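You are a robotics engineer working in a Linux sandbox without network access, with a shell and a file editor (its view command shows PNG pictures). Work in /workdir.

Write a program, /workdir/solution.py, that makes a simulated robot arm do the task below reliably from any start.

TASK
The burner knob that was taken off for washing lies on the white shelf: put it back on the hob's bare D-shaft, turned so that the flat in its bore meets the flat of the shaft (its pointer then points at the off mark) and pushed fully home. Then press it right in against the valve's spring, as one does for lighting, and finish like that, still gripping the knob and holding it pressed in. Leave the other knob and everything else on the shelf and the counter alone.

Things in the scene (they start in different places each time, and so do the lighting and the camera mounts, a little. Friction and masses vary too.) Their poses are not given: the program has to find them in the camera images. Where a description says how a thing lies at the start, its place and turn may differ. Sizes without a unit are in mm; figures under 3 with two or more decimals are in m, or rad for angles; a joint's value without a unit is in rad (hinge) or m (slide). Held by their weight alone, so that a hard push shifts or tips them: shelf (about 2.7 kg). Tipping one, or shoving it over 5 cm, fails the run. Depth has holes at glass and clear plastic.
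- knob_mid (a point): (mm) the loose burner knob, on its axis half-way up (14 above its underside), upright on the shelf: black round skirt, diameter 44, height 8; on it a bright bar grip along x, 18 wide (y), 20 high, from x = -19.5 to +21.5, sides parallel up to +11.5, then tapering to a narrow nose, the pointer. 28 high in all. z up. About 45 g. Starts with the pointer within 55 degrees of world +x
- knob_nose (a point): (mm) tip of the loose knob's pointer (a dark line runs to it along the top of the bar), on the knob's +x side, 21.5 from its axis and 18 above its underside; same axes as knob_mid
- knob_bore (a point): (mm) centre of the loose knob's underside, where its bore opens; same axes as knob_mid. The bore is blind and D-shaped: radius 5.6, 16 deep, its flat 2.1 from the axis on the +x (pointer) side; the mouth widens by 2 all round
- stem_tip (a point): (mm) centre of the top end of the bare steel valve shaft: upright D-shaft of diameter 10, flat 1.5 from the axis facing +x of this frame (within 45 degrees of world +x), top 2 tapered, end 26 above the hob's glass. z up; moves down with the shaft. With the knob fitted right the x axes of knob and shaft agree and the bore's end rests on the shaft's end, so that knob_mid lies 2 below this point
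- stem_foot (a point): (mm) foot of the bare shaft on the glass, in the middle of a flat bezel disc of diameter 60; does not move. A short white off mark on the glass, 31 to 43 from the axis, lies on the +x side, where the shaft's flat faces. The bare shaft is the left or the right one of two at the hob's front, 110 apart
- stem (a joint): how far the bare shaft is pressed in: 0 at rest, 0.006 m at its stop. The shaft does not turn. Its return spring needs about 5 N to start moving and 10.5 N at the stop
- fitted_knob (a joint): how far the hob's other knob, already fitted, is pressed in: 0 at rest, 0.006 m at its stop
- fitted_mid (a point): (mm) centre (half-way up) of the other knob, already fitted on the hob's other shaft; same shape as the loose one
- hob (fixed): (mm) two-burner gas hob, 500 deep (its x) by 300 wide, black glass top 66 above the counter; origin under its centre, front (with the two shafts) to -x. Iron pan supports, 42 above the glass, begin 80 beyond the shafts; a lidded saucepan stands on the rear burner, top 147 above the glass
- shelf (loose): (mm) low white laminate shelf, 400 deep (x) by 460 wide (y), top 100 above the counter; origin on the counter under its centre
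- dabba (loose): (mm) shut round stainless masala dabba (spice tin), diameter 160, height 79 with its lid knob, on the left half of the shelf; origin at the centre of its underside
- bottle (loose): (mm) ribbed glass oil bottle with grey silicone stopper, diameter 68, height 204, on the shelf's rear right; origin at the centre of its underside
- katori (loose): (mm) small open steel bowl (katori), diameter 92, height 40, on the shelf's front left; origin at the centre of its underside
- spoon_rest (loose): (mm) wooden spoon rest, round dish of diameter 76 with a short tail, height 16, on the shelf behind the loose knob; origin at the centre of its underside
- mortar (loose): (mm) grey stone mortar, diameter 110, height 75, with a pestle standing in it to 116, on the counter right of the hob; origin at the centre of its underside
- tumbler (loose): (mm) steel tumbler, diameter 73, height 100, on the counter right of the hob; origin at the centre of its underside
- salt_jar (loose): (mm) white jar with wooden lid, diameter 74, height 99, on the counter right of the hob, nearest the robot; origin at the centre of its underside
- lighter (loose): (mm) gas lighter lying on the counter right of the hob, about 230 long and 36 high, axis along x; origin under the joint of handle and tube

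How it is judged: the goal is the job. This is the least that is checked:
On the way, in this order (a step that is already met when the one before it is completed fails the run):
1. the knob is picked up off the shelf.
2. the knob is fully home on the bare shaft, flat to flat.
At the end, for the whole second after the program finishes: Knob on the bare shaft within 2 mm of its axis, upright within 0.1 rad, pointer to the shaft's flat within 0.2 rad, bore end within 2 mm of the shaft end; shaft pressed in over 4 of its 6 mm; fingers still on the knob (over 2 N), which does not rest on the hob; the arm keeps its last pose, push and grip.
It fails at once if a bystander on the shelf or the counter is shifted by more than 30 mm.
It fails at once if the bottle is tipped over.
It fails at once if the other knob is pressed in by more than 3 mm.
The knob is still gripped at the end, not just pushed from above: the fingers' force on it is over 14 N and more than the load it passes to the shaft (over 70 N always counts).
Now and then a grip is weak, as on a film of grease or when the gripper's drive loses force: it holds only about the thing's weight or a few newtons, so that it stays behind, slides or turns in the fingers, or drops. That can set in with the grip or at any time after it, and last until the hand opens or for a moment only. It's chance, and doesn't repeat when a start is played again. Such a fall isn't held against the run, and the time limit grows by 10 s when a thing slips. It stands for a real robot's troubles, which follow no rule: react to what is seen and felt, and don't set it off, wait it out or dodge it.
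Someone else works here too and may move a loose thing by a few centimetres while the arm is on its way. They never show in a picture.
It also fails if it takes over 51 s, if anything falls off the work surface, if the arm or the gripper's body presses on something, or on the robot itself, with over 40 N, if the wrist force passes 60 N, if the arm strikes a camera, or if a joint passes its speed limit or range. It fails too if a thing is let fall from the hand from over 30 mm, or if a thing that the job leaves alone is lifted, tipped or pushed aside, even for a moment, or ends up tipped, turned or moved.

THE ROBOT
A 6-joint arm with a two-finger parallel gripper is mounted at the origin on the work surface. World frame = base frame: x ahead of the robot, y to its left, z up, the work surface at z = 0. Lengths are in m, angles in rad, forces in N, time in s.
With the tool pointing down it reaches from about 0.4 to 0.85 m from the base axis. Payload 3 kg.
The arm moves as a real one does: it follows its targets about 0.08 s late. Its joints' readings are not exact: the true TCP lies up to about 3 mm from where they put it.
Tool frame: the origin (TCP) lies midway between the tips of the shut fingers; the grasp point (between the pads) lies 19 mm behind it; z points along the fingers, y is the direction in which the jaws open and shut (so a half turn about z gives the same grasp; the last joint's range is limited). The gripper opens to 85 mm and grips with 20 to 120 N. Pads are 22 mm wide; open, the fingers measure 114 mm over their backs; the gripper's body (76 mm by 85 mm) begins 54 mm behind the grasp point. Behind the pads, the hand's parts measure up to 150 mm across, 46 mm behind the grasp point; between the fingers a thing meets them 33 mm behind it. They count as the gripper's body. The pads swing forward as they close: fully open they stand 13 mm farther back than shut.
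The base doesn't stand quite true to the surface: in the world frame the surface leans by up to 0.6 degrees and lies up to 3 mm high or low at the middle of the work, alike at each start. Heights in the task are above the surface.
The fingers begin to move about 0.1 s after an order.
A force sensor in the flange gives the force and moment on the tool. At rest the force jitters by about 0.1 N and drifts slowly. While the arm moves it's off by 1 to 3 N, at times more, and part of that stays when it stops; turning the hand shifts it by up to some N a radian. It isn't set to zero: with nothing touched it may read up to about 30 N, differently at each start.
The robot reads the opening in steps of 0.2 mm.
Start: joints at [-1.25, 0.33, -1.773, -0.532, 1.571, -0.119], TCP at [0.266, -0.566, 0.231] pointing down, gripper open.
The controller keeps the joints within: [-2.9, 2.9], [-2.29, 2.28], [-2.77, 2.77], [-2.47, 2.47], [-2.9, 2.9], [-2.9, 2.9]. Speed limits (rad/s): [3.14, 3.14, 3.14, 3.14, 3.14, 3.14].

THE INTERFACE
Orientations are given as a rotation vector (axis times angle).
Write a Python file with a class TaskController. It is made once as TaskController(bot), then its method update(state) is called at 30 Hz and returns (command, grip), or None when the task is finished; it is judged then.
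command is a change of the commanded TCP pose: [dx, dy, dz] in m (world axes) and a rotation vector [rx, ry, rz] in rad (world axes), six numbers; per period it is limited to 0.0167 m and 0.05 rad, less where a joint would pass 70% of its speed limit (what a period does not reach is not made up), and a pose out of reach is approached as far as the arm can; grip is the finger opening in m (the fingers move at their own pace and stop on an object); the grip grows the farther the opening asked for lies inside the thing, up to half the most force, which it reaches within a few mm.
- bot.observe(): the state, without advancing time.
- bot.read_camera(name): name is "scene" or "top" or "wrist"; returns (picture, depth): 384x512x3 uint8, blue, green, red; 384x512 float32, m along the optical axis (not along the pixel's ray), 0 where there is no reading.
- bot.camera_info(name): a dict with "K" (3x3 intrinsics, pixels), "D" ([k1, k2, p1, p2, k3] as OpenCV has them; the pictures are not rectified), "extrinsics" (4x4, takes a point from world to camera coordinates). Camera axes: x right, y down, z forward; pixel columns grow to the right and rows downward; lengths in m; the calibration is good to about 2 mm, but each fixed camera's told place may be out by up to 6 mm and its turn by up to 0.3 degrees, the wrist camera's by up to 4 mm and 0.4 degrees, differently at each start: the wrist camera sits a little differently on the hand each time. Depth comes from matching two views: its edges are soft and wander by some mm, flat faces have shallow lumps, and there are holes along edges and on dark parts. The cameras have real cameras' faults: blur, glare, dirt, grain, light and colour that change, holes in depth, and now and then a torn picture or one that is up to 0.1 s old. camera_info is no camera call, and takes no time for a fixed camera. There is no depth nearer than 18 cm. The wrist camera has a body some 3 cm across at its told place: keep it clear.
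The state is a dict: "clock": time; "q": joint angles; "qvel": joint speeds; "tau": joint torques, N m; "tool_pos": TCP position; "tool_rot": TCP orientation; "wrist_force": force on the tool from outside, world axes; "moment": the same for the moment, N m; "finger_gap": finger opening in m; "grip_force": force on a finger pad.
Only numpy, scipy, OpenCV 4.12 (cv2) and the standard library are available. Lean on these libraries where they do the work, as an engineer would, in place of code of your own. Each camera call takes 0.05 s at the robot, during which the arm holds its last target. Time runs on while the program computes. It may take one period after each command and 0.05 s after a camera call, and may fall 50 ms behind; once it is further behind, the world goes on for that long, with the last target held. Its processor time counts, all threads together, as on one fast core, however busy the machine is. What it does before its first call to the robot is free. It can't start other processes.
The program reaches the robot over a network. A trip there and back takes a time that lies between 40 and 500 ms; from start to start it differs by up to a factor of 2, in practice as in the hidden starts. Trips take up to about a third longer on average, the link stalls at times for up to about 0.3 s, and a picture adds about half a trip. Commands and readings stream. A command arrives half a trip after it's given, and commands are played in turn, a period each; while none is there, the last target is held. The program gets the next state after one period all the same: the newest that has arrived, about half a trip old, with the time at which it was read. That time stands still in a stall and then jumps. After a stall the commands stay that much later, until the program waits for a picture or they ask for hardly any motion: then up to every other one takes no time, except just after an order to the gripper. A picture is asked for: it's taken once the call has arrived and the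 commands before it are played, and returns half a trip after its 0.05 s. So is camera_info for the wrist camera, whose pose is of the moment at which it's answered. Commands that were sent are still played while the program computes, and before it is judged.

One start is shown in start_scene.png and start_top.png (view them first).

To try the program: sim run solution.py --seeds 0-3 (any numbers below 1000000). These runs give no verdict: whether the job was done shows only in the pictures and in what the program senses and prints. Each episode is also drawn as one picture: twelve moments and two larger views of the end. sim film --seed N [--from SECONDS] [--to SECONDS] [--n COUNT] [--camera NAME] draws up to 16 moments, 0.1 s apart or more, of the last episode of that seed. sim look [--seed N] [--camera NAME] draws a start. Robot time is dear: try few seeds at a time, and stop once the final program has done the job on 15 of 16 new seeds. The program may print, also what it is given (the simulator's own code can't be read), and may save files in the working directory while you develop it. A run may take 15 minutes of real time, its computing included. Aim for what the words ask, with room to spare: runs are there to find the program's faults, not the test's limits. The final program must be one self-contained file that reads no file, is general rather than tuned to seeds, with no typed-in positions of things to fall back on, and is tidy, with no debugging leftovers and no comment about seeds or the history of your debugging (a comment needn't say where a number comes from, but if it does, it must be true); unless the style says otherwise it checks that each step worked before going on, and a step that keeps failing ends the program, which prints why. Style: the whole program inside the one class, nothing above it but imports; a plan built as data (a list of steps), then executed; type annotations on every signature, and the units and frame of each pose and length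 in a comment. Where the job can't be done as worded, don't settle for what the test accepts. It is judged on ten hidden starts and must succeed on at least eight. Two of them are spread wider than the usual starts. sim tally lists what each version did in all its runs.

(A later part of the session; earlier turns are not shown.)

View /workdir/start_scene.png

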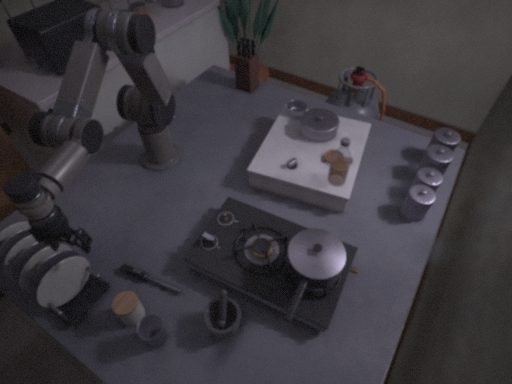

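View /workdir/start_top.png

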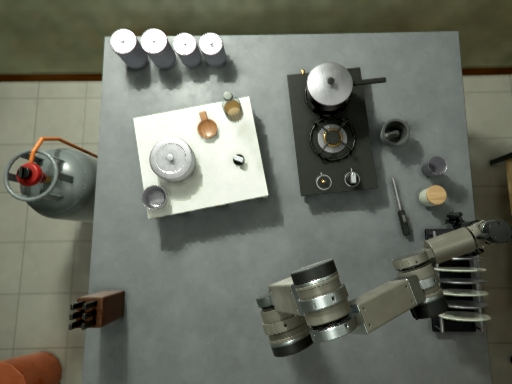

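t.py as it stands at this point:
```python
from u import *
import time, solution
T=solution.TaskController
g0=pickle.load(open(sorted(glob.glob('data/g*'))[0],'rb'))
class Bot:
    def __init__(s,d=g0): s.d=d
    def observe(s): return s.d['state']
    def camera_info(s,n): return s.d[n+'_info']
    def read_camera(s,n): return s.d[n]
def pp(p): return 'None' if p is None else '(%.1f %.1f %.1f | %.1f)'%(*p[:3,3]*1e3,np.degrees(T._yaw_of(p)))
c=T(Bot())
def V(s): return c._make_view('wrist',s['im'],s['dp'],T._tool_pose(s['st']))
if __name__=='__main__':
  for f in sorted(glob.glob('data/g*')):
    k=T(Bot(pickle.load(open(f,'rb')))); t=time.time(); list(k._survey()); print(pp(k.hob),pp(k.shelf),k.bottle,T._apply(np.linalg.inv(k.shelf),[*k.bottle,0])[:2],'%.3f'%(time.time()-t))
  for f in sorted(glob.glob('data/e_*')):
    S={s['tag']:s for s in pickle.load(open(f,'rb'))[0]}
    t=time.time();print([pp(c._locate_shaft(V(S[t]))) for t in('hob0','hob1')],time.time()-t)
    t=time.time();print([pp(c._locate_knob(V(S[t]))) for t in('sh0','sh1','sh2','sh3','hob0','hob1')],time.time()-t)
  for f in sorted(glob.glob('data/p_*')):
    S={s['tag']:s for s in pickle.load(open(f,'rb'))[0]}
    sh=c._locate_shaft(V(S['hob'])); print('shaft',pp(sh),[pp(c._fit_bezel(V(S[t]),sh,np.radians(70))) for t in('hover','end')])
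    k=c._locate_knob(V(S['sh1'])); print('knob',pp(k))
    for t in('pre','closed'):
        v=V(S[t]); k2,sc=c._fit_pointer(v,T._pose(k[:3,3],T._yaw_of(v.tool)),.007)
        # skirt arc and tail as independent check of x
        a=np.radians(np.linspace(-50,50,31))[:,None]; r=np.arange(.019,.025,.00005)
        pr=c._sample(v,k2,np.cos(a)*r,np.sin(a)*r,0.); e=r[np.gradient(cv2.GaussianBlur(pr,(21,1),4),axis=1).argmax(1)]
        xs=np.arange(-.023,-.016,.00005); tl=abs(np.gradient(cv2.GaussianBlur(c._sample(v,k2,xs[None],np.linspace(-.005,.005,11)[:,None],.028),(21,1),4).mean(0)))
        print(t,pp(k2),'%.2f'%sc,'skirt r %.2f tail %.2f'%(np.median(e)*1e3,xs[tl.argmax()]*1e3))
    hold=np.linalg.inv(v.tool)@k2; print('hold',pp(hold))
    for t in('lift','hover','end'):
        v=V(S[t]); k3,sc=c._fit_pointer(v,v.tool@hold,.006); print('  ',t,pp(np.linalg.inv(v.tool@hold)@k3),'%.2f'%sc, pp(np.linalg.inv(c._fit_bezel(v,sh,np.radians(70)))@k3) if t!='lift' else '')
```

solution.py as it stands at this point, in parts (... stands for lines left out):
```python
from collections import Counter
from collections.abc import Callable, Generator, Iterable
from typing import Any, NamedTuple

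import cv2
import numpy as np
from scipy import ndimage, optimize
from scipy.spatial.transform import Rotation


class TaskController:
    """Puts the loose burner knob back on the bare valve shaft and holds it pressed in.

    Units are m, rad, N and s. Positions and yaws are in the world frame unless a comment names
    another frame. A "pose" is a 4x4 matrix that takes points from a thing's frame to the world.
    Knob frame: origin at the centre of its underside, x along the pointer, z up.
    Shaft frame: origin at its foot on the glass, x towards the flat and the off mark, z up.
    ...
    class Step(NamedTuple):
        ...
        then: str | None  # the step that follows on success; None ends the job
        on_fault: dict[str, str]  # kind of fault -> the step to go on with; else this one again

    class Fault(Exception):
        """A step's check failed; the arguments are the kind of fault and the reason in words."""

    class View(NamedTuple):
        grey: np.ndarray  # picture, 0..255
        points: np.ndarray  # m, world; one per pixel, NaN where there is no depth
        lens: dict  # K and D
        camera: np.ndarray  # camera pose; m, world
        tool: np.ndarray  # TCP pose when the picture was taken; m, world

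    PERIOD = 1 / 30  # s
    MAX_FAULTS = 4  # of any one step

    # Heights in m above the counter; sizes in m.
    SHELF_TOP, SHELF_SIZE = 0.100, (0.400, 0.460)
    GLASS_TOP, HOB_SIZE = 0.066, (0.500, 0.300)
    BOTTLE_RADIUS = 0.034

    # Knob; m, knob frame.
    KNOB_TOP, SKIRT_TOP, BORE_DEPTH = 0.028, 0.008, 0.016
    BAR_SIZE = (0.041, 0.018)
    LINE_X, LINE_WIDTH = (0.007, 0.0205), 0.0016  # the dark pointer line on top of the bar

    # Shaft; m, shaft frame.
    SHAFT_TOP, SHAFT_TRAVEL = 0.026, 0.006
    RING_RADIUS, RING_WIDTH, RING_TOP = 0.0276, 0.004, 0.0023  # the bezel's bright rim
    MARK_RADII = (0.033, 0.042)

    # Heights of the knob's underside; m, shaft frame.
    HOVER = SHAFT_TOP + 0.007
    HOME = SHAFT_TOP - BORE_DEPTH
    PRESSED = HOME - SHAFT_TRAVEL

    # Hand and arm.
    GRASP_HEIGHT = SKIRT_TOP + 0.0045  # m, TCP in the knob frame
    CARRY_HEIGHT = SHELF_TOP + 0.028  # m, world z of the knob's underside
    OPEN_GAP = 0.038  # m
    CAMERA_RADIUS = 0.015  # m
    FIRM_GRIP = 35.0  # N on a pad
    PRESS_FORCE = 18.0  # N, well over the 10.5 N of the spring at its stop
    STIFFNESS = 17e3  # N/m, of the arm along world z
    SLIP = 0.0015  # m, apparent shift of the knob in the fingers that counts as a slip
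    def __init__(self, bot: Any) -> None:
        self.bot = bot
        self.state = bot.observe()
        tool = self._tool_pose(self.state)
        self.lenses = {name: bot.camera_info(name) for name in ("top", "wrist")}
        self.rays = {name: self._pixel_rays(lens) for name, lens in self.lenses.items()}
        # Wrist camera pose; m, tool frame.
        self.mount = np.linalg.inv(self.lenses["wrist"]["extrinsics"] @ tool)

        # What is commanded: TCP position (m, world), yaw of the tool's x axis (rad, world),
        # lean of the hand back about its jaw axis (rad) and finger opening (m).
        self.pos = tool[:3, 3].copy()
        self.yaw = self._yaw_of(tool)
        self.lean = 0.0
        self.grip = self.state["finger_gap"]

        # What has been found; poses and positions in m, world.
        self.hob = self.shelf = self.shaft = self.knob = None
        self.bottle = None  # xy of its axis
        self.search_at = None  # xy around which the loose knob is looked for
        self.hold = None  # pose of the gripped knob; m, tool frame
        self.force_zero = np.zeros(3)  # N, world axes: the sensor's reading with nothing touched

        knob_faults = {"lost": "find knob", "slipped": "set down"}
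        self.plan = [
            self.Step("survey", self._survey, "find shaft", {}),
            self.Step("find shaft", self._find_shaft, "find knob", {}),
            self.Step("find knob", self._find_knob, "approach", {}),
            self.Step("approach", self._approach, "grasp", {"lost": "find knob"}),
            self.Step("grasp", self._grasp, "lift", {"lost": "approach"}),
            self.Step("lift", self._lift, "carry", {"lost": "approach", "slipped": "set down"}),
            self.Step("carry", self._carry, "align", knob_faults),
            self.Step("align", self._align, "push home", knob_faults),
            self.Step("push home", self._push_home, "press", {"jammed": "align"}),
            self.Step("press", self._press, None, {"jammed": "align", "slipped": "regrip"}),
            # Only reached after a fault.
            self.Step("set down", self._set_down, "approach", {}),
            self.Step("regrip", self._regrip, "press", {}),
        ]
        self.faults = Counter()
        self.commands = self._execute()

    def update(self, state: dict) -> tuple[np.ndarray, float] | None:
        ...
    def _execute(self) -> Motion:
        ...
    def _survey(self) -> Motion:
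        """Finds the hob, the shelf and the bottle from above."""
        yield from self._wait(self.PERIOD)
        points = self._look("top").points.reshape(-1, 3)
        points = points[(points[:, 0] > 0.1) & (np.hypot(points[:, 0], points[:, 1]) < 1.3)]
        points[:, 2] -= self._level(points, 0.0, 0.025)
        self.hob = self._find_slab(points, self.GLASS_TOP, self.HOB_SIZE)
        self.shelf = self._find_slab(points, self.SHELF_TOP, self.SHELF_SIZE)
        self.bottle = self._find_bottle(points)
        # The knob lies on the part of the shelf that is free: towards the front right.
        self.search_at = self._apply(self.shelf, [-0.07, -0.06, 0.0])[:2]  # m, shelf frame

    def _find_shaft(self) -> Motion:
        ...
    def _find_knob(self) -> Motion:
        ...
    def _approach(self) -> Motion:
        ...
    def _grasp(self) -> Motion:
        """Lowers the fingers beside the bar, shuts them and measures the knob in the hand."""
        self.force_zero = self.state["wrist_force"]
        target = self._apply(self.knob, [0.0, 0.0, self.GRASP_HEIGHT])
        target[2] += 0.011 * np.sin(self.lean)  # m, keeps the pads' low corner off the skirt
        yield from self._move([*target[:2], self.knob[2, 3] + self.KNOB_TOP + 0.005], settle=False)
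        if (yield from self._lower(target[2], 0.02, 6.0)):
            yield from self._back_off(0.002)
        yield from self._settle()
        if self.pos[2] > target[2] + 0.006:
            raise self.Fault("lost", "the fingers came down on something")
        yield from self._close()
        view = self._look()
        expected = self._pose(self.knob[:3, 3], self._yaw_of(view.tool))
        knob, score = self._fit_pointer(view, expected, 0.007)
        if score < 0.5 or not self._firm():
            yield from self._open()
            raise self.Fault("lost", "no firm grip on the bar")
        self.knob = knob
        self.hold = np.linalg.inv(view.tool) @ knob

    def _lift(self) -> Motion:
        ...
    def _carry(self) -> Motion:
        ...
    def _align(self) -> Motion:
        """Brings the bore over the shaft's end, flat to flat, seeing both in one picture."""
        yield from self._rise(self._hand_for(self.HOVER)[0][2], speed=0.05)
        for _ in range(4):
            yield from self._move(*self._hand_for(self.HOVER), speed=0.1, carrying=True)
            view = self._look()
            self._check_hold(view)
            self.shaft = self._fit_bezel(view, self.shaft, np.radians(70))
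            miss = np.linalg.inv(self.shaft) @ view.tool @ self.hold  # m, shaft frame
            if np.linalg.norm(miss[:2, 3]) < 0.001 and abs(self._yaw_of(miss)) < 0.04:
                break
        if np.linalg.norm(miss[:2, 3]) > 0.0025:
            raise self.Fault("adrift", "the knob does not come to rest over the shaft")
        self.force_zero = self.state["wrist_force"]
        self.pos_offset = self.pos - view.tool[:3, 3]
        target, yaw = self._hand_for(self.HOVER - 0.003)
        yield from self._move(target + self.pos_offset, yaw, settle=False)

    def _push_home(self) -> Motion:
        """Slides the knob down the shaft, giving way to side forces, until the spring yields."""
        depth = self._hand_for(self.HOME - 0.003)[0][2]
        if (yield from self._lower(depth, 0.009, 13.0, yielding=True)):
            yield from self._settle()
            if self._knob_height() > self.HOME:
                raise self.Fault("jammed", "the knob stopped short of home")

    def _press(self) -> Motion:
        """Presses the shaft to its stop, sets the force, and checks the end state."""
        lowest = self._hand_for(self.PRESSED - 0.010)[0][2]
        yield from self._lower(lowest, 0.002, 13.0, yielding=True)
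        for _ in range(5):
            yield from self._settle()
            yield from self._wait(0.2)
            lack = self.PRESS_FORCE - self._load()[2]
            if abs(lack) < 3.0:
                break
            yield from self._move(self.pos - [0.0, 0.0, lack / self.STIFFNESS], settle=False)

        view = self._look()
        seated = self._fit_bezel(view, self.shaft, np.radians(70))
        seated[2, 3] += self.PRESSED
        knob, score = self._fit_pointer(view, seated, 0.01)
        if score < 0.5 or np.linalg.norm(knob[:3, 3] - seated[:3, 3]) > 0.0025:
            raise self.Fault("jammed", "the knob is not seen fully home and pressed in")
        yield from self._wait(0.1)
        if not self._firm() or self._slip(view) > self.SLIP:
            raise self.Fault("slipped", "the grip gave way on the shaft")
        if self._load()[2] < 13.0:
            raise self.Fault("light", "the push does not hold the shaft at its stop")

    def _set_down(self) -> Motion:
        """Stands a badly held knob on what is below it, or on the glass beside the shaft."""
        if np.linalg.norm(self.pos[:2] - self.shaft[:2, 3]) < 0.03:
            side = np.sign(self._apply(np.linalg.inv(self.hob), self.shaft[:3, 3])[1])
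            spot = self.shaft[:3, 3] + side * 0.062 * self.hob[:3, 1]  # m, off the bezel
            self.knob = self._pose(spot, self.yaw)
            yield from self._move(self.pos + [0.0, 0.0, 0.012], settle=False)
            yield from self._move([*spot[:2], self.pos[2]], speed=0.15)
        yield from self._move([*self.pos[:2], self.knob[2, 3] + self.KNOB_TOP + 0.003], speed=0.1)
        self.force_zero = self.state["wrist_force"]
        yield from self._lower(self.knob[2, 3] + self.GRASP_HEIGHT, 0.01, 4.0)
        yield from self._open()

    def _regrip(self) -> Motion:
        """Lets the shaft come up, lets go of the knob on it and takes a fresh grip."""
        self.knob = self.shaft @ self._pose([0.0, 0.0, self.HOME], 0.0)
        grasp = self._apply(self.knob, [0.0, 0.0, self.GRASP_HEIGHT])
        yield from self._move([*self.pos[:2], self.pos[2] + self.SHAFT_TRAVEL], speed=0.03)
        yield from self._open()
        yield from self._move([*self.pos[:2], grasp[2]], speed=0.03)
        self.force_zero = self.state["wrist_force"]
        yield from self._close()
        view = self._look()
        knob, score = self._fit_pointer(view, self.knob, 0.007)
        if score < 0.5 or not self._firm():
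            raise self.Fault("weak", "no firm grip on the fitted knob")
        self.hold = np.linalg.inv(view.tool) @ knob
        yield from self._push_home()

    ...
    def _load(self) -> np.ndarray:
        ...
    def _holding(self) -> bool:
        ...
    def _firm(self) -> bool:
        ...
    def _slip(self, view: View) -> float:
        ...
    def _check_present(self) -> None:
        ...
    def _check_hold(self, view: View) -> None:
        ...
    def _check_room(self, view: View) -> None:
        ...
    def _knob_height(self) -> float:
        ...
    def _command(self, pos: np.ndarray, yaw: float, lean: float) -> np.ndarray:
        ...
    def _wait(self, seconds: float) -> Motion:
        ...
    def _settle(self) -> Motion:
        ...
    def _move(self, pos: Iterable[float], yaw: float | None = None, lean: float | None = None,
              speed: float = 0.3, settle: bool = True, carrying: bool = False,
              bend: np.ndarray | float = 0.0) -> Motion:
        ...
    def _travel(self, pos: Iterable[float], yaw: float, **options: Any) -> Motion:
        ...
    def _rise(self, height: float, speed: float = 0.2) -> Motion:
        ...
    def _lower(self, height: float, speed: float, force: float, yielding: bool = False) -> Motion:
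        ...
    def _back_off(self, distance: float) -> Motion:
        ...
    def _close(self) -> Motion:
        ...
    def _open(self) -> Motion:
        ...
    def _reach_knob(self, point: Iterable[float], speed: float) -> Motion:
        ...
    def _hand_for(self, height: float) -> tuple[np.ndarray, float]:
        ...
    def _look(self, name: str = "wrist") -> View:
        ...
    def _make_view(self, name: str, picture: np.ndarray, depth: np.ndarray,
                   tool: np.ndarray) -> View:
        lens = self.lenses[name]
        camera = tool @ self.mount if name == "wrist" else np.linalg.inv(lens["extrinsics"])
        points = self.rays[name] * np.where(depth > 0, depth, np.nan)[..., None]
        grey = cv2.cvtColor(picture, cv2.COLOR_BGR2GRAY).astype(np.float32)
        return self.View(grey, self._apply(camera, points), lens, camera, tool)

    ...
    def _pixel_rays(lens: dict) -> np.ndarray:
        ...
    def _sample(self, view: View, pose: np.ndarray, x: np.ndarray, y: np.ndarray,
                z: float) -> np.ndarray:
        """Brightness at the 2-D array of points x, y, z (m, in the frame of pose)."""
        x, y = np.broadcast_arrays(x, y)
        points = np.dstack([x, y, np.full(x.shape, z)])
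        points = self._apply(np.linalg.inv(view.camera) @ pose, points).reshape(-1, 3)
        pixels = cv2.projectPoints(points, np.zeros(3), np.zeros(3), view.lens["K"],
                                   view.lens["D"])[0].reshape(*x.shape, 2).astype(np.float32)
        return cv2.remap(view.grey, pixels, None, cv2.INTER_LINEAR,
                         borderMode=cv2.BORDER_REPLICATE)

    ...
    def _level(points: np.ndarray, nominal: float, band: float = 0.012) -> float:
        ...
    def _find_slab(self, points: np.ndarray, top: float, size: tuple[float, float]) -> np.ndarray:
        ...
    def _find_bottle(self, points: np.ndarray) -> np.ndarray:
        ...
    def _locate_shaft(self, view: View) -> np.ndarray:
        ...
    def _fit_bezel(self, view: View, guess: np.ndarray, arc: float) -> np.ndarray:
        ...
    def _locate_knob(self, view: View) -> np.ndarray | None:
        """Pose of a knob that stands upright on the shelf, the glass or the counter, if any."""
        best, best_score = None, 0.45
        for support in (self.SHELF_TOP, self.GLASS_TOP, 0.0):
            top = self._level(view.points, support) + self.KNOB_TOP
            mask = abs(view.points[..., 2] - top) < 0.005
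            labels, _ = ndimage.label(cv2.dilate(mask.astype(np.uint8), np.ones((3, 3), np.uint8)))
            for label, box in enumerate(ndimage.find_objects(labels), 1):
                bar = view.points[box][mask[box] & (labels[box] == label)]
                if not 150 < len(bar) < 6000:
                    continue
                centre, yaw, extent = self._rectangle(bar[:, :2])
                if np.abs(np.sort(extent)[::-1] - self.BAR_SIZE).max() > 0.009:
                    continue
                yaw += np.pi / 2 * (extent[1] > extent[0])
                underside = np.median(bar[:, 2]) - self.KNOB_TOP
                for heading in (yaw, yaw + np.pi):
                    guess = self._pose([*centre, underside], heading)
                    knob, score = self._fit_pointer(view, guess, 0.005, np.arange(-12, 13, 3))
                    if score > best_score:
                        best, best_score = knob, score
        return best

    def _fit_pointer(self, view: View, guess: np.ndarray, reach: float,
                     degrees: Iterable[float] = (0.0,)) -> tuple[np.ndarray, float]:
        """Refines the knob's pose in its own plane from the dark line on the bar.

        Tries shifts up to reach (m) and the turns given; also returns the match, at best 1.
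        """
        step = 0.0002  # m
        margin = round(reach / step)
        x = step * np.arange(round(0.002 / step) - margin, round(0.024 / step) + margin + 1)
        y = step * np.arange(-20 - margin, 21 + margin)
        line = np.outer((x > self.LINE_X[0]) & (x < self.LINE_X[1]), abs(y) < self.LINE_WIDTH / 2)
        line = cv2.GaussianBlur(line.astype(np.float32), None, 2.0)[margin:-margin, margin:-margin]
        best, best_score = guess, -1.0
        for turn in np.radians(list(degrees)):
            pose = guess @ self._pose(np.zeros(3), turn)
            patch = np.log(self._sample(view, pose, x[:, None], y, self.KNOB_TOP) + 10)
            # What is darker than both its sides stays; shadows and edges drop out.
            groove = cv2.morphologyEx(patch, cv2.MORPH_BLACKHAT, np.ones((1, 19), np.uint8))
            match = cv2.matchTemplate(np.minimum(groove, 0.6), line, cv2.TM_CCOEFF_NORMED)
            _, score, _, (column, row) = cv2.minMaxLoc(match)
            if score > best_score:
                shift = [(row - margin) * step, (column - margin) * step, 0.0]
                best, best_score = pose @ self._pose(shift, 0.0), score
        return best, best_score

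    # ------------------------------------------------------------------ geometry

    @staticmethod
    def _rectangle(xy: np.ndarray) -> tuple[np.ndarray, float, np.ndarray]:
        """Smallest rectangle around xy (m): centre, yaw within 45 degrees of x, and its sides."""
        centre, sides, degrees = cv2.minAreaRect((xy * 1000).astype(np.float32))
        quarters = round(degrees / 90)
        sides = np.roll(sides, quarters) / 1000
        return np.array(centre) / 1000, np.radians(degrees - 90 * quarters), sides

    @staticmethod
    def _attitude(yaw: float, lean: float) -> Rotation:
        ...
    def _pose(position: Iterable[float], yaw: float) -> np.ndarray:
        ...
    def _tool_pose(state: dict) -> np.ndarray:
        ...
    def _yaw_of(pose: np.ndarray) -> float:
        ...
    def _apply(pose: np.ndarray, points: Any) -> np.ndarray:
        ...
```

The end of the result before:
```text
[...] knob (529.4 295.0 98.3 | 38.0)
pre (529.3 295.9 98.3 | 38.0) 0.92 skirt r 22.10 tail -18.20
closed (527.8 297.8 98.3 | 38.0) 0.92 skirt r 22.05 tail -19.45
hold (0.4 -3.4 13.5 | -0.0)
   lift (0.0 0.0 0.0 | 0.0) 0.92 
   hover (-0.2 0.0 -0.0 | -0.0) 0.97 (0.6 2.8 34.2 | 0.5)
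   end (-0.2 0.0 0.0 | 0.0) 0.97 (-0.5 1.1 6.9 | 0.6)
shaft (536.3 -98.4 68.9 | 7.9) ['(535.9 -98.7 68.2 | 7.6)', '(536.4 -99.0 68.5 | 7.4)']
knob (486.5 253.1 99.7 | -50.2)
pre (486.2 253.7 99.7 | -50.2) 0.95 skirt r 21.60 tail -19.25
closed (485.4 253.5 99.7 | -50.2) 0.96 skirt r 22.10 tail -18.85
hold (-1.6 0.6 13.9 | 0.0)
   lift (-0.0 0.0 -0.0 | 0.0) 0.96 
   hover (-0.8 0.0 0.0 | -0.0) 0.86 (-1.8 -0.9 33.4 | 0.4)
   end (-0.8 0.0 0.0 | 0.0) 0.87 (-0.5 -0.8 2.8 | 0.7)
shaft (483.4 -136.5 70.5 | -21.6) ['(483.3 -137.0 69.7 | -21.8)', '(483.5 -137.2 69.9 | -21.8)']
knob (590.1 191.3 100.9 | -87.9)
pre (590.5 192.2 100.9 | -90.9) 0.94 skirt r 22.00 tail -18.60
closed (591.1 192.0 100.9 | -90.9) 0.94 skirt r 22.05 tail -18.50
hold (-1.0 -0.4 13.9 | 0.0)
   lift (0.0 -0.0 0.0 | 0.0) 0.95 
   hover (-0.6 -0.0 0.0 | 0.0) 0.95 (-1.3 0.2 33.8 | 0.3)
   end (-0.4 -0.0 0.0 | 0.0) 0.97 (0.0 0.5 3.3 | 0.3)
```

```bash
cd /workdir; python3 - <<'E'
s=open('solution.py').read()
def rep(a,b):
    global s
    assert s.count(a)==1,(s.count(a),a); s=s.replace(a,b)
rep('''        grey: np.ndarray  # picture, 0..255
''','''        grey: np.ndarray  # rectified picture, 0..255
''')
rep('''        lens: dict  # K and D
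''','''        matrix: np.ndarray  # intrinsics, pixels
''')
rep('''for name in ("top", "wrist")}''','''for name in ("top", "scene", "wrist")}''')
rep('''        return self.View(grey, self._apply(camera, points), lens, camera, tool)''','''        grey = cv2.undistort(grey, lens["K"], lens["D"])
        return self.View(grey, self._apply(camera, points), lens["K"], camera, tool)''')
rep('''        points = self._apply(np.linalg.inv(view.camera) @ pose, points).reshape(-1, 3)
        pixels = cv2.projectPoints(points, np.zeros(3), np.zeros(3), view.lens["K"],
                                   view.lens["D"])[0].reshape(*x.shape, 2).astype(np.float32)
        return cv2.remap(view.grey, pixels, None, cv2.INTER_LINEAR,
                         borderMode=cv2.BORDER_REPLICATE)''','''        projection = view.matrix @ (np.linalg.inv(view.camera) @ pose)[:3]
        pixels = cv2.perspectiveTransform(points, projection).astype(np.float32)
        return cv2.remap(view.grey, pixels, None, cv2.INTER_LINEAR,
                         borderMode=cv2.BORDER_REPLICATE)''')
rep('''        points = self._look("top").points.reshape(-1, 3)
''','''        points = self._look(("top", "scene")[self.faults["survey"] % 2]).points.reshape(-1, 3)
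''')
a=s.index('        """Pose of a knob that stands upright'); b=s.index("    def _fit_pointer")
s=s[:a]+'''        """Pose of the loose knob, if it is seen upright on the shelf, counter, glass or shaft."""
        shelf, counter, glass = (self._level(view.points, height)
                                 for height in (self.SHELF_TOP, 0.0, self.GLASS_TOP))
        fitted = self.shaft[:2, 3] - self.SHAFT_SPACING * self._outward()[:2]  # m, world xy
        best, best_score = None, 0.5
        for support in (shelf, counter, glass, glass + self.HOME, glass + 2 * self.HOME):
            mask = abs(view.points[..., 2] - support - self.KNOB_TOP) < 0.005
            labels, _ = ndimage.label(cv2.dilate(mask.astype(np.uint8), np.ones((3, 3), np.uint8)))
            for label, box in enumerate(ndimage.find_objects(labels), 1):
                bar = view.points[box][mask[box] & (labels[box] == label)]
                if not 150 < len(bar) < 6000:
                    continue
                centre, yaw, extent = self._rectangle(bar[:, :2])
                if (np.abs(np.sort(extent)[::-1] - self.BAR_SIZE).max() > 0.009
                        or np.linalg.norm(centre - fitted) < 0.03):
                    continue
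                yaw += np.pi / 2 * (extent[1] > extent[0])
                # The height is read in the bar's middle, away from the soft edges of the depth.
                near = view.points[box][np.linalg.norm(view.points[box][..., :2] - centre,
                                                       axis=-1) < 0.006]
                underside = np.median((near if len(near) else bar)[:, 2]) - self.KNOB_TOP
                if abs(underside - support) > 0.005:
                    continue
                for heading in (yaw, yaw + np.pi):
                    guess = self._pose([*centre, underside], heading)
                    knob, score = self._fit_pointer(view, guess, 0.005, np.arange(-12, 13, 3))
                    if score > best_score:
                        best, best_score = knob, score
        return best

'''+s[b:]
rep('''    BOTTLE_RADIUS = 0.034
''','''    SHAFT_SPACING, BOTTLE_RADIUS = 0.110, 0.034
''')
rep('''            side = np.sign(self._apply(np.linalg.inv(self.hob), self.shaft[:3, 3])[1])
            spot = self.shaft[:3, 3] + side * 0.062 * self.hob[:3, 1]  # m, off the bezel
''','''            spot = self.shaft[:3, 3] + 0.062 * self._outward()  # m, world: off the bezel
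''')
rep('''    # ------------------------------------------------------------------ geometry
''','''    # ------------------------------------------------------------------ geometry

    def _outward(self) -> np.ndarray:
        """World direction from the hob's centre line towards the bare shaft's side."""
        return self.hob[:3, 1] * np.sign((self.shaft - self.hob)[:3, 3] @ self.hob[:3, 1])
''')
a=s.index('        yield from self._rise(self._hand_for(self.HOVER)'); b=s.index("    def _push_home")
s=s[:a]+'''        yield from self._rise(self._hand_for(self.HOVER)[0][2], speed=0.05)
        yield from self._move(*self._hand_for(self.HOVER), speed=0.1, carrying=True)
        for _ in range(4):
            view = self._look()
            self._check_hold(view)
            self.shaft = self._fit_bezel(view, self.shaft, self.FRONT_ARC)
            self.force_zero = self.state["wrist_force"]
            target, yaw = self._hand_for(self.HOVER)
            miss = target - view.tool[:3, 3]  # m, world
            close = np.linalg.norm(miss[:2]) < 0.0012 and abs(yaw - self.yaw) < 0.04
            yield from self._move(self.pos + miss, yaw, settle=not close)
            if close:
                return
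        raise self.Fault("adrift", "the knob does not come to rest over the shaft")

'''+s[b:]
rep('''self._fit_bezel(view, self.shaft, np.radians(70))''','''self._fit_bezel(view, self.shaft, self.FRONT_ARC)''')
rep('''    MARK_RADII = (0.033, 0.042)
''','''    MARK_RADII = (0.033, 0.042)
    FRONT_ARC = 1.2  # rad to either side of x: the part of the rim that the held knob leaves in view
''')
rep('''self._regrip, "press", {}),''','''self._regrip, "push home", {}),''')
rep('''        self.hold = np.linalg.inv(view.tool) @ knob
        yield from self._push_home()
''','''        self.hold = np.linalg.inv(view.tool) @ knob
''')
rep('''            raise self.Fault("weak", "no firm grip on the fitted knob")''','''            raise self.Fault("weak", "no firm grip on the knob on the shaft")''')
rep("self.PRESSED - 0.010","self.PRESSED - 0.012")
rep('''        if score < 0.5 or np.linalg.norm(knob[:3, 3] - seated[:3, 3]) > 0.0025:
            raise self.Fault("jammed", "the knob is not seen fully home and pressed in")''','''        if (score < 0.45 or np.linalg.norm(knob[:3, 3] - seated[:3, 3]) > 0.003
                or self._knob_height() > self.PRESSED + 0.002):
            raise self.Fault("jammed", "the knob is not fully home and pressed in")''')
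open('solution.py','w').write(s)
t=open('t.py').read()
t=t.replace("    t=time.time();print([pp(c._locate_knob","    c.shaft=c._locate_shaft(V(S['hob1'])); c.hob=T._pose(S['hob0']['st']['tool_pos']+[.2,0,0],T._yaw_of(T._tool_pose(S['hob0']['st']))); c.hob[:3,3]=S['hob0']['st']['tool_pos']\n    t=time.time();print([pp(c._locate_knob")
t=t.replace("'%.3f'%(time.time()-t))\n","""'%.3f'%(time.time()-t))
    k.faults['survey']=1
    try: list(k._survey()); print('   scene',pp(k.hob),pp(k.shelf),k.bottle)
    except Exception as e: print('   scene',e)
""",1)
open('t.py','w').write(t)
E
python3 t.py
cat > dev_tail.py <<'E'

import os, pickle
class TaskController(Core):
    def __init__(s,bot):
        s.shots=[]; s.log=[]; s.cur=''; s.tag=os.getpid()
        super().__init__(bot)
        def wrap(st):
            def act():
                s.cur=st.name; s.marks.append('%s %.1f'%(st.name,s.state['clock'])); yield from st.action()
            return st._replace(action=act)
        s.marks=[]; s.plan=[wrap(x) for x in s.plan]
    def _make_view(s,name,pic,dep,tool):
        s.shots.append(dict(tag=s.cur,name=name,im=pic,dp=dep,st=s.state,knob=s.knob,shaft=s.shaft,hold=s.hold))
        return super()._make_view(name,pic,dep,tool)
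    def _fit_bezel(s,view,g,arc):
        p=super()._fit_bezel(view,g,arc)
        if s.hold is not None:
            m=np.linalg.inv(p)@view.tool@s.hold
            print('  ',s.cur,'knob in shaft mm',(m[:3,3]*1e3).round(1),'deg %.1f'%np.degrees(s._yaw_of(m)),'slip %.1f'%(s._slip(view)*1e3),'F',s._load().round(1),'grip %.0f'%s.state['grip_force'])
        return p
    def inject(s): pass
    def update(s,st):
        s.log.append((st,s.pos.copy(),s.cur))
        r=super().update(st)
        if r is None:
            print('   tag',s.tag,' | '.join(s.marks),'| knob yaw %.0f lean %.2f'%(np.degrees(s._yaw_of(s.knob)) if s.knob is not None else 0,s.lean), 'hold',None if s.hold is None else (s.hold[:3,3]*1e3).round(1))
            pickle.dump((s.shots,s.log),open('/workdir/data/r_%d.pkl'%s.tag,'wb'))
        return r
E
cat > mk.sh <<'E'
sed 's/^class TaskController:/class Core:/' solution.py > dev.py; cat dev_tail.py >> dev.py
E
sh mk.sh
```

```text
(713.8 -86.3 66.0 | 7.4) (543.7 430.6 100.0 | 16.3) [0.7204 0.3057] [ 0.1345 -0.1695] 0.083
   scene ('unseen', 'no face of 0.5 by 0.3 m at a height of 0.066 m')
(745.4 -170.5 66.0 | 6.4) (543.5 472.4 100.0 | 13.3) [0.6989 0.3287] [ 0.1182 -0.1756] 0.064
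   scene ('unseen', 'no face of 0.5 by 0.3 m at a height of 0.066 m')
(733.0 -109.6 66.0 | -8.4) (567.8 335.2 100.0 | -3.7) [0.6934 0.1575] [ 0.1368 -0.1692] 0.048
   scene ('unseen', 'no face of 0.5 by 0.3 m at a height of 0.066 m')
(721.2 -171.6 66.0 | -2.9) (652.5 321.5 100.0 | -19.4) [0.7182 0.1333] [ 0.1244 -0.1557] 0.055
   scene ('unseen', 'no face of 0.5 by 0.3 m at a height of 0.066 m')
(737.8 -190.9 66.0 | -2.4) (558.9 314.7 100.0 | -15.4) [0.6412 0.121 ] [ 0.1307 -0.165 ] 0.054
   scene ('unseen', 'no face of 0.5 by 0.3 m at a height of 0.066 m')
(711.7 -122.4 66.0 | -8.1) (545.5 359.1 100.0 | 9.5) [0.6912 0.2131] [ 0.1197 -0.168 ] 0.070
   scene ('unseen', 'no face of 0.5 by 0.3 m at a height of 0.066 m')
(703.1 -168.3 66.0 | 0.0) (521.4 376.1 100.0 | 0.0) [0.6494 0.2169] [ 0.1281 -0.1592] 0.079
   scene ('unseen', 'no face of 0.5 by 0.3 m at a height of 0.066 m')
(723.4 -94.1 66.0 | -7.4) (511.4 439.8 100.0 | 26.6) [0.7021 0.3494] [ 0.1302 -0.1661] 0.055
   scene ('unseen', 'no face of 0.5 by 0.3 m at a height of 0.066 m')
(749.1 -133.0 66.0 | -7.6) (578.1 447.4 100.0 | 11.6) [0.7317 0.3159] [ 0.124  -0.1596] 0.076
   scene ('unseen', 'no face of 0.5 by 0.3 m at a height of 0.066 m')
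(728.7 -184.0 66.0 | -8.5) (573.6 331.9 100.0 | -19.4) [0.6373 0.1463] [ 0.1217 -0.1539] 0.057
   scene ('unseen', 'no face of 0.5 by 0.3 m at a height of 0.066 m')
(700.7 -98.8 66.0 | 4.3) (492.5 370.1 100.0 | -3.2) [0.6031 0.1983] [ 0.12   -0.1653] 0.058
   scene ('unseen', 'no face of 0.5 by 0.3 m at a height of 0.066 m')
(721.0 -178.5 66.0 | -2.5) (532.2 354.1 100.0 | -6.0) [0.6411 0.169 ] [ 0.1277 -0.1726] 0.059
   scene ('unseen', 'no face of 0.5 by 0.3 m at a height of 0.066 m')
(728.1 -106.2 66.0 | -5.6) (596.3 332.3 100.0 | -3.5) [0.7123 0.1596] [ 0.1263 -0.1653] 0.055
   scene ('unseen', 'no face of 0.5 by 0.3 m at a height of 0.066 m')
(755.5 -183.6 66.0 | 4.2) (513.9 340.2 100.0 | 11.3) [0.6798 0.2122] [ 0.1376 -0.1581] 0.061
   scene ('unseen', 'no face of 0.5 by 0.3 m at a height of 0.066 m')
(756.2 -190.1 66.0 | -6.3) (633.9 337.7 100.0 | -15.9) [0.7047 0.1391] [ 0.1226 -0.1715] 0.055
   scene ('unseen', 'no face of 0.5 by 0.3 m at a height of 0.066 m')
(677.5 -155.8 66.0 | -8.4) (477.3 462.3 100.0 | 10.6) [0.6383 0.3199] [ 0.1321 -0.1696] 0.070
   scene ('unseen', 'no face of 0.5 by 0.3 m at a height of 0.066 m')
(698.0 -91.4 66.0 | -5.2) (505.3 374.4 100.0 | 14.5) [0.6786 0.2519] [ 0.1372 -0.1619] 0.073
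   scene ('unseen', 'no face of 0.5 by 0.3 m at a height of 0.066 m')
(759.1 -101.2 66.0 | -3.3) (543.8 482.6 100.0 | -8.1) [0.6561 0.2901] [ 0.1384 -0.1747] 0.072
   scene ('unseen', 'no face of 0.5 by 0.3 m at a height of 0.066 m')
['(536.3 -97.8 69.1 | 7.9)', '(535.1 -99.1 68.1 | 7.9)'] 0.18215346336364746
['(486.1 254.5 100.7 | -49.2)', '(485.2 253.0 99.8 | -47.7)', '(486.0 253.1 100.1 | -49.5)', '(486.1 253.2 101.4 | -47.7)', 'None', 'None'] 0.5611004829406738
['(510.3 -63.6 67.9 | 1.8)', '(509.0 -64.7 66.7 | 1.8)'] 0.18627357482910156
['(530.1 297.0 99.1 | 38.3)', '(530.8 296.9 98.4 | 38.2)', '(531.0 297.3 98.9 | 36.6)', '(531.7 297.2 100.3 | 38.3)', 'None', 'None'] 0.6372647285461426
['(483.6 -136.3 71.3 | -21.6)', '(482.3 -137.2 69.8 | -21.6)'] 0.1571667194366455
['(590.9 194.5 101.9 | -88.8)', '(590.5 194.4 100.6 | -90.2)', 'None', '(591.2 194.6 102.2 | -89.8)', 'None', 'None'] 0.44232749938964844
['(503.9 -99.7 66.3 | -37.4)', '(502.5 -100.2 65.4 | -37.8)'] 0.14298081398010254
['(406.6 293.6 97.9 | 17.2)', 'None', 'None', '(406.9 293.8 98.9 | 17.9)', 'None', 'None'] 0.5343902111053467
['(561.4 -69.9 63.5 | -29.0)', '(560.2 -71.4 62.5 | -29.5)'] 0.18377137184143066
['(599.4 183.0 95.1 | 32.7)', '(599.6 182.9 94.6 | 34.0)', '(600.3 182.3 95.2 | 33.4)', '(600.7 182.4 96.5 | 34.0)', 'None', 'None'] 0.573359489440918
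['(541.1 -154.8 65.4 | -35.2)', '(539.6 -155.7 64.5 | -35.2)'] 0.16544508934020996
['(554.6 284.5 96.2 | 20.0)', '(554.4 283.1 95.7 | 19.0)', '(554.6 283.7 96.3 | 18.1)', '(554.9 284.0 97.1 | 18.0)', 'None', 'None'] 0.4409661293029785
shaft (504.1 -99.7 66.5 | -37.4) ['(503.4 -98.3 66.3 | -37.7)', '(503.8 -98.4 66.4 | -37.4)']
knob (405.8 292.8 97.7 | 18.2)
pre (406.0 292.8 97.7 | 18.3) 0.96 skirt r 22.15 tail -19.25
closed (405.9 293.7 97.7 | 18.2) 0.96 skirt r 22.10 tail -19.30
hold (0.5 -0.1 13.7 | 0.0)
   lift (-0.2 0.0 0.0 | -0.0) 0.96 
   hover (0.2 -0.2 0.0 | -0.0) 0.95 (2.7 -1.3 33.7 | 0.2)
   end (0.2 -0.2 0.0 | -0.0) 0.97 (0.6 -0.3 13.9 | -0.1)
shaft (510.4 -63.8 67.7 | 1.8) ['(510.3 -63.5 66.9 | 1.5)', '(511.0 -63.7 67.7 | 1.5)']
knob (529.6 295.1 98.5 | 38.0)
pre (529.3 295.9 98.5 | 38.0) 0.92 skirt r 22.15 tail -18.10
closed (527.8 297.8 98.5 | 38.0) 0.92 skirt r 22.10 tail -19.35
hold (0.4 -3.4 13.3 | -0.0)
   lift (0.0 0.0 0.0 | 0.0) 0.92 
   hover (-0.2 0.0 -0.0 | -0.0) 0.97 (0.6 2.8 34.3 | 0.5)
   end (-0.2 0.0 0.0 | 0.0) 0.97 (-0.5 1.1 7.1 | 0.6)
shaft (536.3 -98.4 68.9 | 7.9) ['(535.9 -98.7 68.2 | 7.6)', '(536.4 -99.0 68.5 | 7.4)']
knob (486.5 253.1 99.7 | -50.2)
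pre (486.2 253.7 99.7 | -50.2) 0.95 skirt r 21.65 tail -19.25
closed (485.4 253.5 99.7 | -50.2) 0.96 skirt r 22.10 tail -18.80
hold (-1.6 0.6 13.9 | 0.0)
   lift (0.0 0.0 0.0 | 0.0) 0.96 
   hover (-0.8 0.0 0.0 | -0.0) 0.86 (-1.8 -1.0 33.5 | 0.4)
   end (-0.8 -0.0 0.0 | 0.0) 0.87 (-0.5 -0.8 2.9 | 0.7)
shaft (483.4 -136.5 70.5 | -21.6) ['(483.3 -137.0 69.7 | -21.8)', '(483.5 -137.2 69.9 | -21.8)']
knob (590.1 191.1 101.0 | -87.9)
pre (590.5 192.2 101.0 | -90.9) 0.94 skirt r 22.05 tail -18.45
closed (591.1 192.0 101.0 | -90.9) 0.94 skirt r 22.10 tail -18.40
hold (-1.0 -0.4 13.8 | 0.0)
   lift (-0.0 0.0 0.0 | 0.0) 0.95 
   hover (-0.4 -0.0 0.0 | 0.0) 0.95 (-1.1 0.2 34.0 | 0.3)
   end (-0.2 0.0 -0.0 | 0.0) 0.97 (0.2 0.6 3.4 | 0.3)
```

```bash
cd /workdir; python3 - <<'E'
s=open('solution.py').read()
s=s.replace('("top", "scene", "wrist")','("top", "wrist")').replace('self._look(("top", "scene")[self.faults["survey"] % 2])','self._look("top")')
open('solution.py','w').write(s)
E
sh mk.sh; sim run dev.py --seeds 0-3
```

```text
seed 0: ran (23.64 s)
  peaks (forces smoothed over 0.04 s; joint_speed as a share of its limit): {'wrist_N': 19.28, 'joint_speed': 0.41}
  printed:
       align knob in shaft mm [ 0.8 -0.  34.6] deg 0.3 slip 1.0 F [-7.7 -5.5 -0.4] grip 61
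       press knob in shaft mm [ 0.3 -0.   3.4] deg 0.0 slip 0.8 F [-6.7  1.6 18.7] grip 63
    Done: the knob is home and held pressed in with 18 N.
       tag 17188 survey 0.1 | find shaft 0.3 | find knob 3.8 | approach 6.9 | grasp 9.7 | lift 11.9 | carry 12.8 | align 15.0 | push home 16.2 | press 19.0 | knob yaw -49 lean 0.00 hold [-0.5  0.6 13.2]
seed 1: ran (45.83 s)
  peaks (forces smoothed over 0.04 s; joint_speed as a share of its limit): {'wrist_N': 26.31, 'joint_speed': 0.34}
  printed:
       align knob in shaft mm [ 0.1 -0.4 34.1] deg 0.3 slip 1.3 F [ 2.6 -3.9 -0.6] grip 64
       press knob in shaft mm [ 0.2 -0.3  8. ] deg -0.0 slip 2.3 F [-7.4  2.9 16.6] grip 67
    21.0 s: 'press': the knob is not fully home and pressed in; next 'align'.
    22.9 s: 'align': the knob is loose in the fingers; next 'set down'.
       align knob in shaft mm [ 0.2 -0.5 33.4] deg -0.3 slip 0.0 F [-0.6  0.2 -0.5] grip 60
       press knob in shaft mm [0.2 0.5 3.9] deg 0.4 slip 0.0 F [-8.7 -2.2 21.3] grip 63
    Done: the knob is home and held pressed in with 21 N.
       tag 17194 survey 0.1 | find shaft 0.4 | find knob 4.2 | approach 7.3 | grasp 10.4 | lift 12.8 | carry 13.9 | align 16.0 | push home 17.4 | press 20.2 | align 21.0 | set down 22.9 | approach 27.1 | grasp 30.0 | lift 32.4 | carry 33.5 | align 34.7 | push home 36.1 | press 38.9 | knob yaw 2 lean 0.00 hold [-0.2 -3.3 13.2]
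seed 2: ran (27.77 s)
  peaks (forces smoothed over 0.04 s; joint_speed as a share of its limit): {'wrist_N': 21.65, 'joint_speed': 0.26}
  printed:
       align knob in shaft mm [ 1.5 -1.  33.7] deg 0.3 slip 0.3 F [ 1.2 -2.1 -0.4] grip 61
       align knob in shaft mm [ 0.4 -1.4 33.1] deg -0.5 slip 0.3 F [ 0.  -0.7 -0.1] grip 61
       align knob in shaft mm [-1.2  1.3 32.2] deg 0.2 slip 0.3 F [-0.2  0.5 -0.5] grip 61
       align knob in shaft mm [-1.2  1.3 32.3] deg 0.2 slip 0.3 F [ 0.5 -0.2 -0.1] grip 61
    18.6 s: 'align': the knob does not come to rest over the shaft; next 'align'.
       align knob in shaft mm [ 1.1 -1.  33.6] deg -0.2 slip 0.3 F [-0.4  0.9  0.3] grip 61
       align knob in shaft mm [-0.3  0.8 33.5] deg -0.1 slip 0.3 F [ 0.3 -0.4 -0.1] grip 61
       press knob in shaft mm [0.4 0.4 4. ] deg 0.3 slip 0.3 F [-8.   3.5 20.7] grip 63
    Done: the knob is home and held pressed in with 21 N.
       tag 17193 survey 0.1 | find shaft 0.3 | find knob 4.0 | approach 6.7 | grasp 9.5 | lift 11.7 | carry 12.8 | align 15.1 | align 18.6 | push home 20.1 | press 23.1 | knob yaw 17 lean 0.00 hold [-0.2 -0.1 13.2]
seed 3: ran (24.47 s)
  peaks (forces smoothed over 0.04 s; joint_speed as a share of its limit): {'wrist_N': 20.16, 'joint_speed': 0.5}
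  printed:
       align knob in shaft mm [ 0.4  0.3 34.7] deg 0.3 slip 0.8 F [-1.9  1.2 -0.8] grip 61
       press knob in shaft mm [0.8 0.1 3.8] deg -0.3 slip 0.4 F [-4.5  2.6 20.2] grip 63
    Done: the knob is home and held pressed in with 20 N.
       tag 17195 survey 0.1 | find shaft 0.3 | find knob 3.5 | approach 6.6 | grasp 10.2 | lift 12.3 | carry 13.2 | align 15.2 | push home 16.3 | press 19.1 | knob yaw -90 lean 0.00 hold [-0.  -0.4 13.2]
seed 0 drawn, picture: /workdir/pics/film_36_0.png
seed 1 drawn, picture: /workdir/pics/film_36_1.png
seed 2 drawn, picture: /workdir/pics/film_36_2.png
seed 3 drawn, picture: /workdir/pics/film_36_3.png
4 run
```

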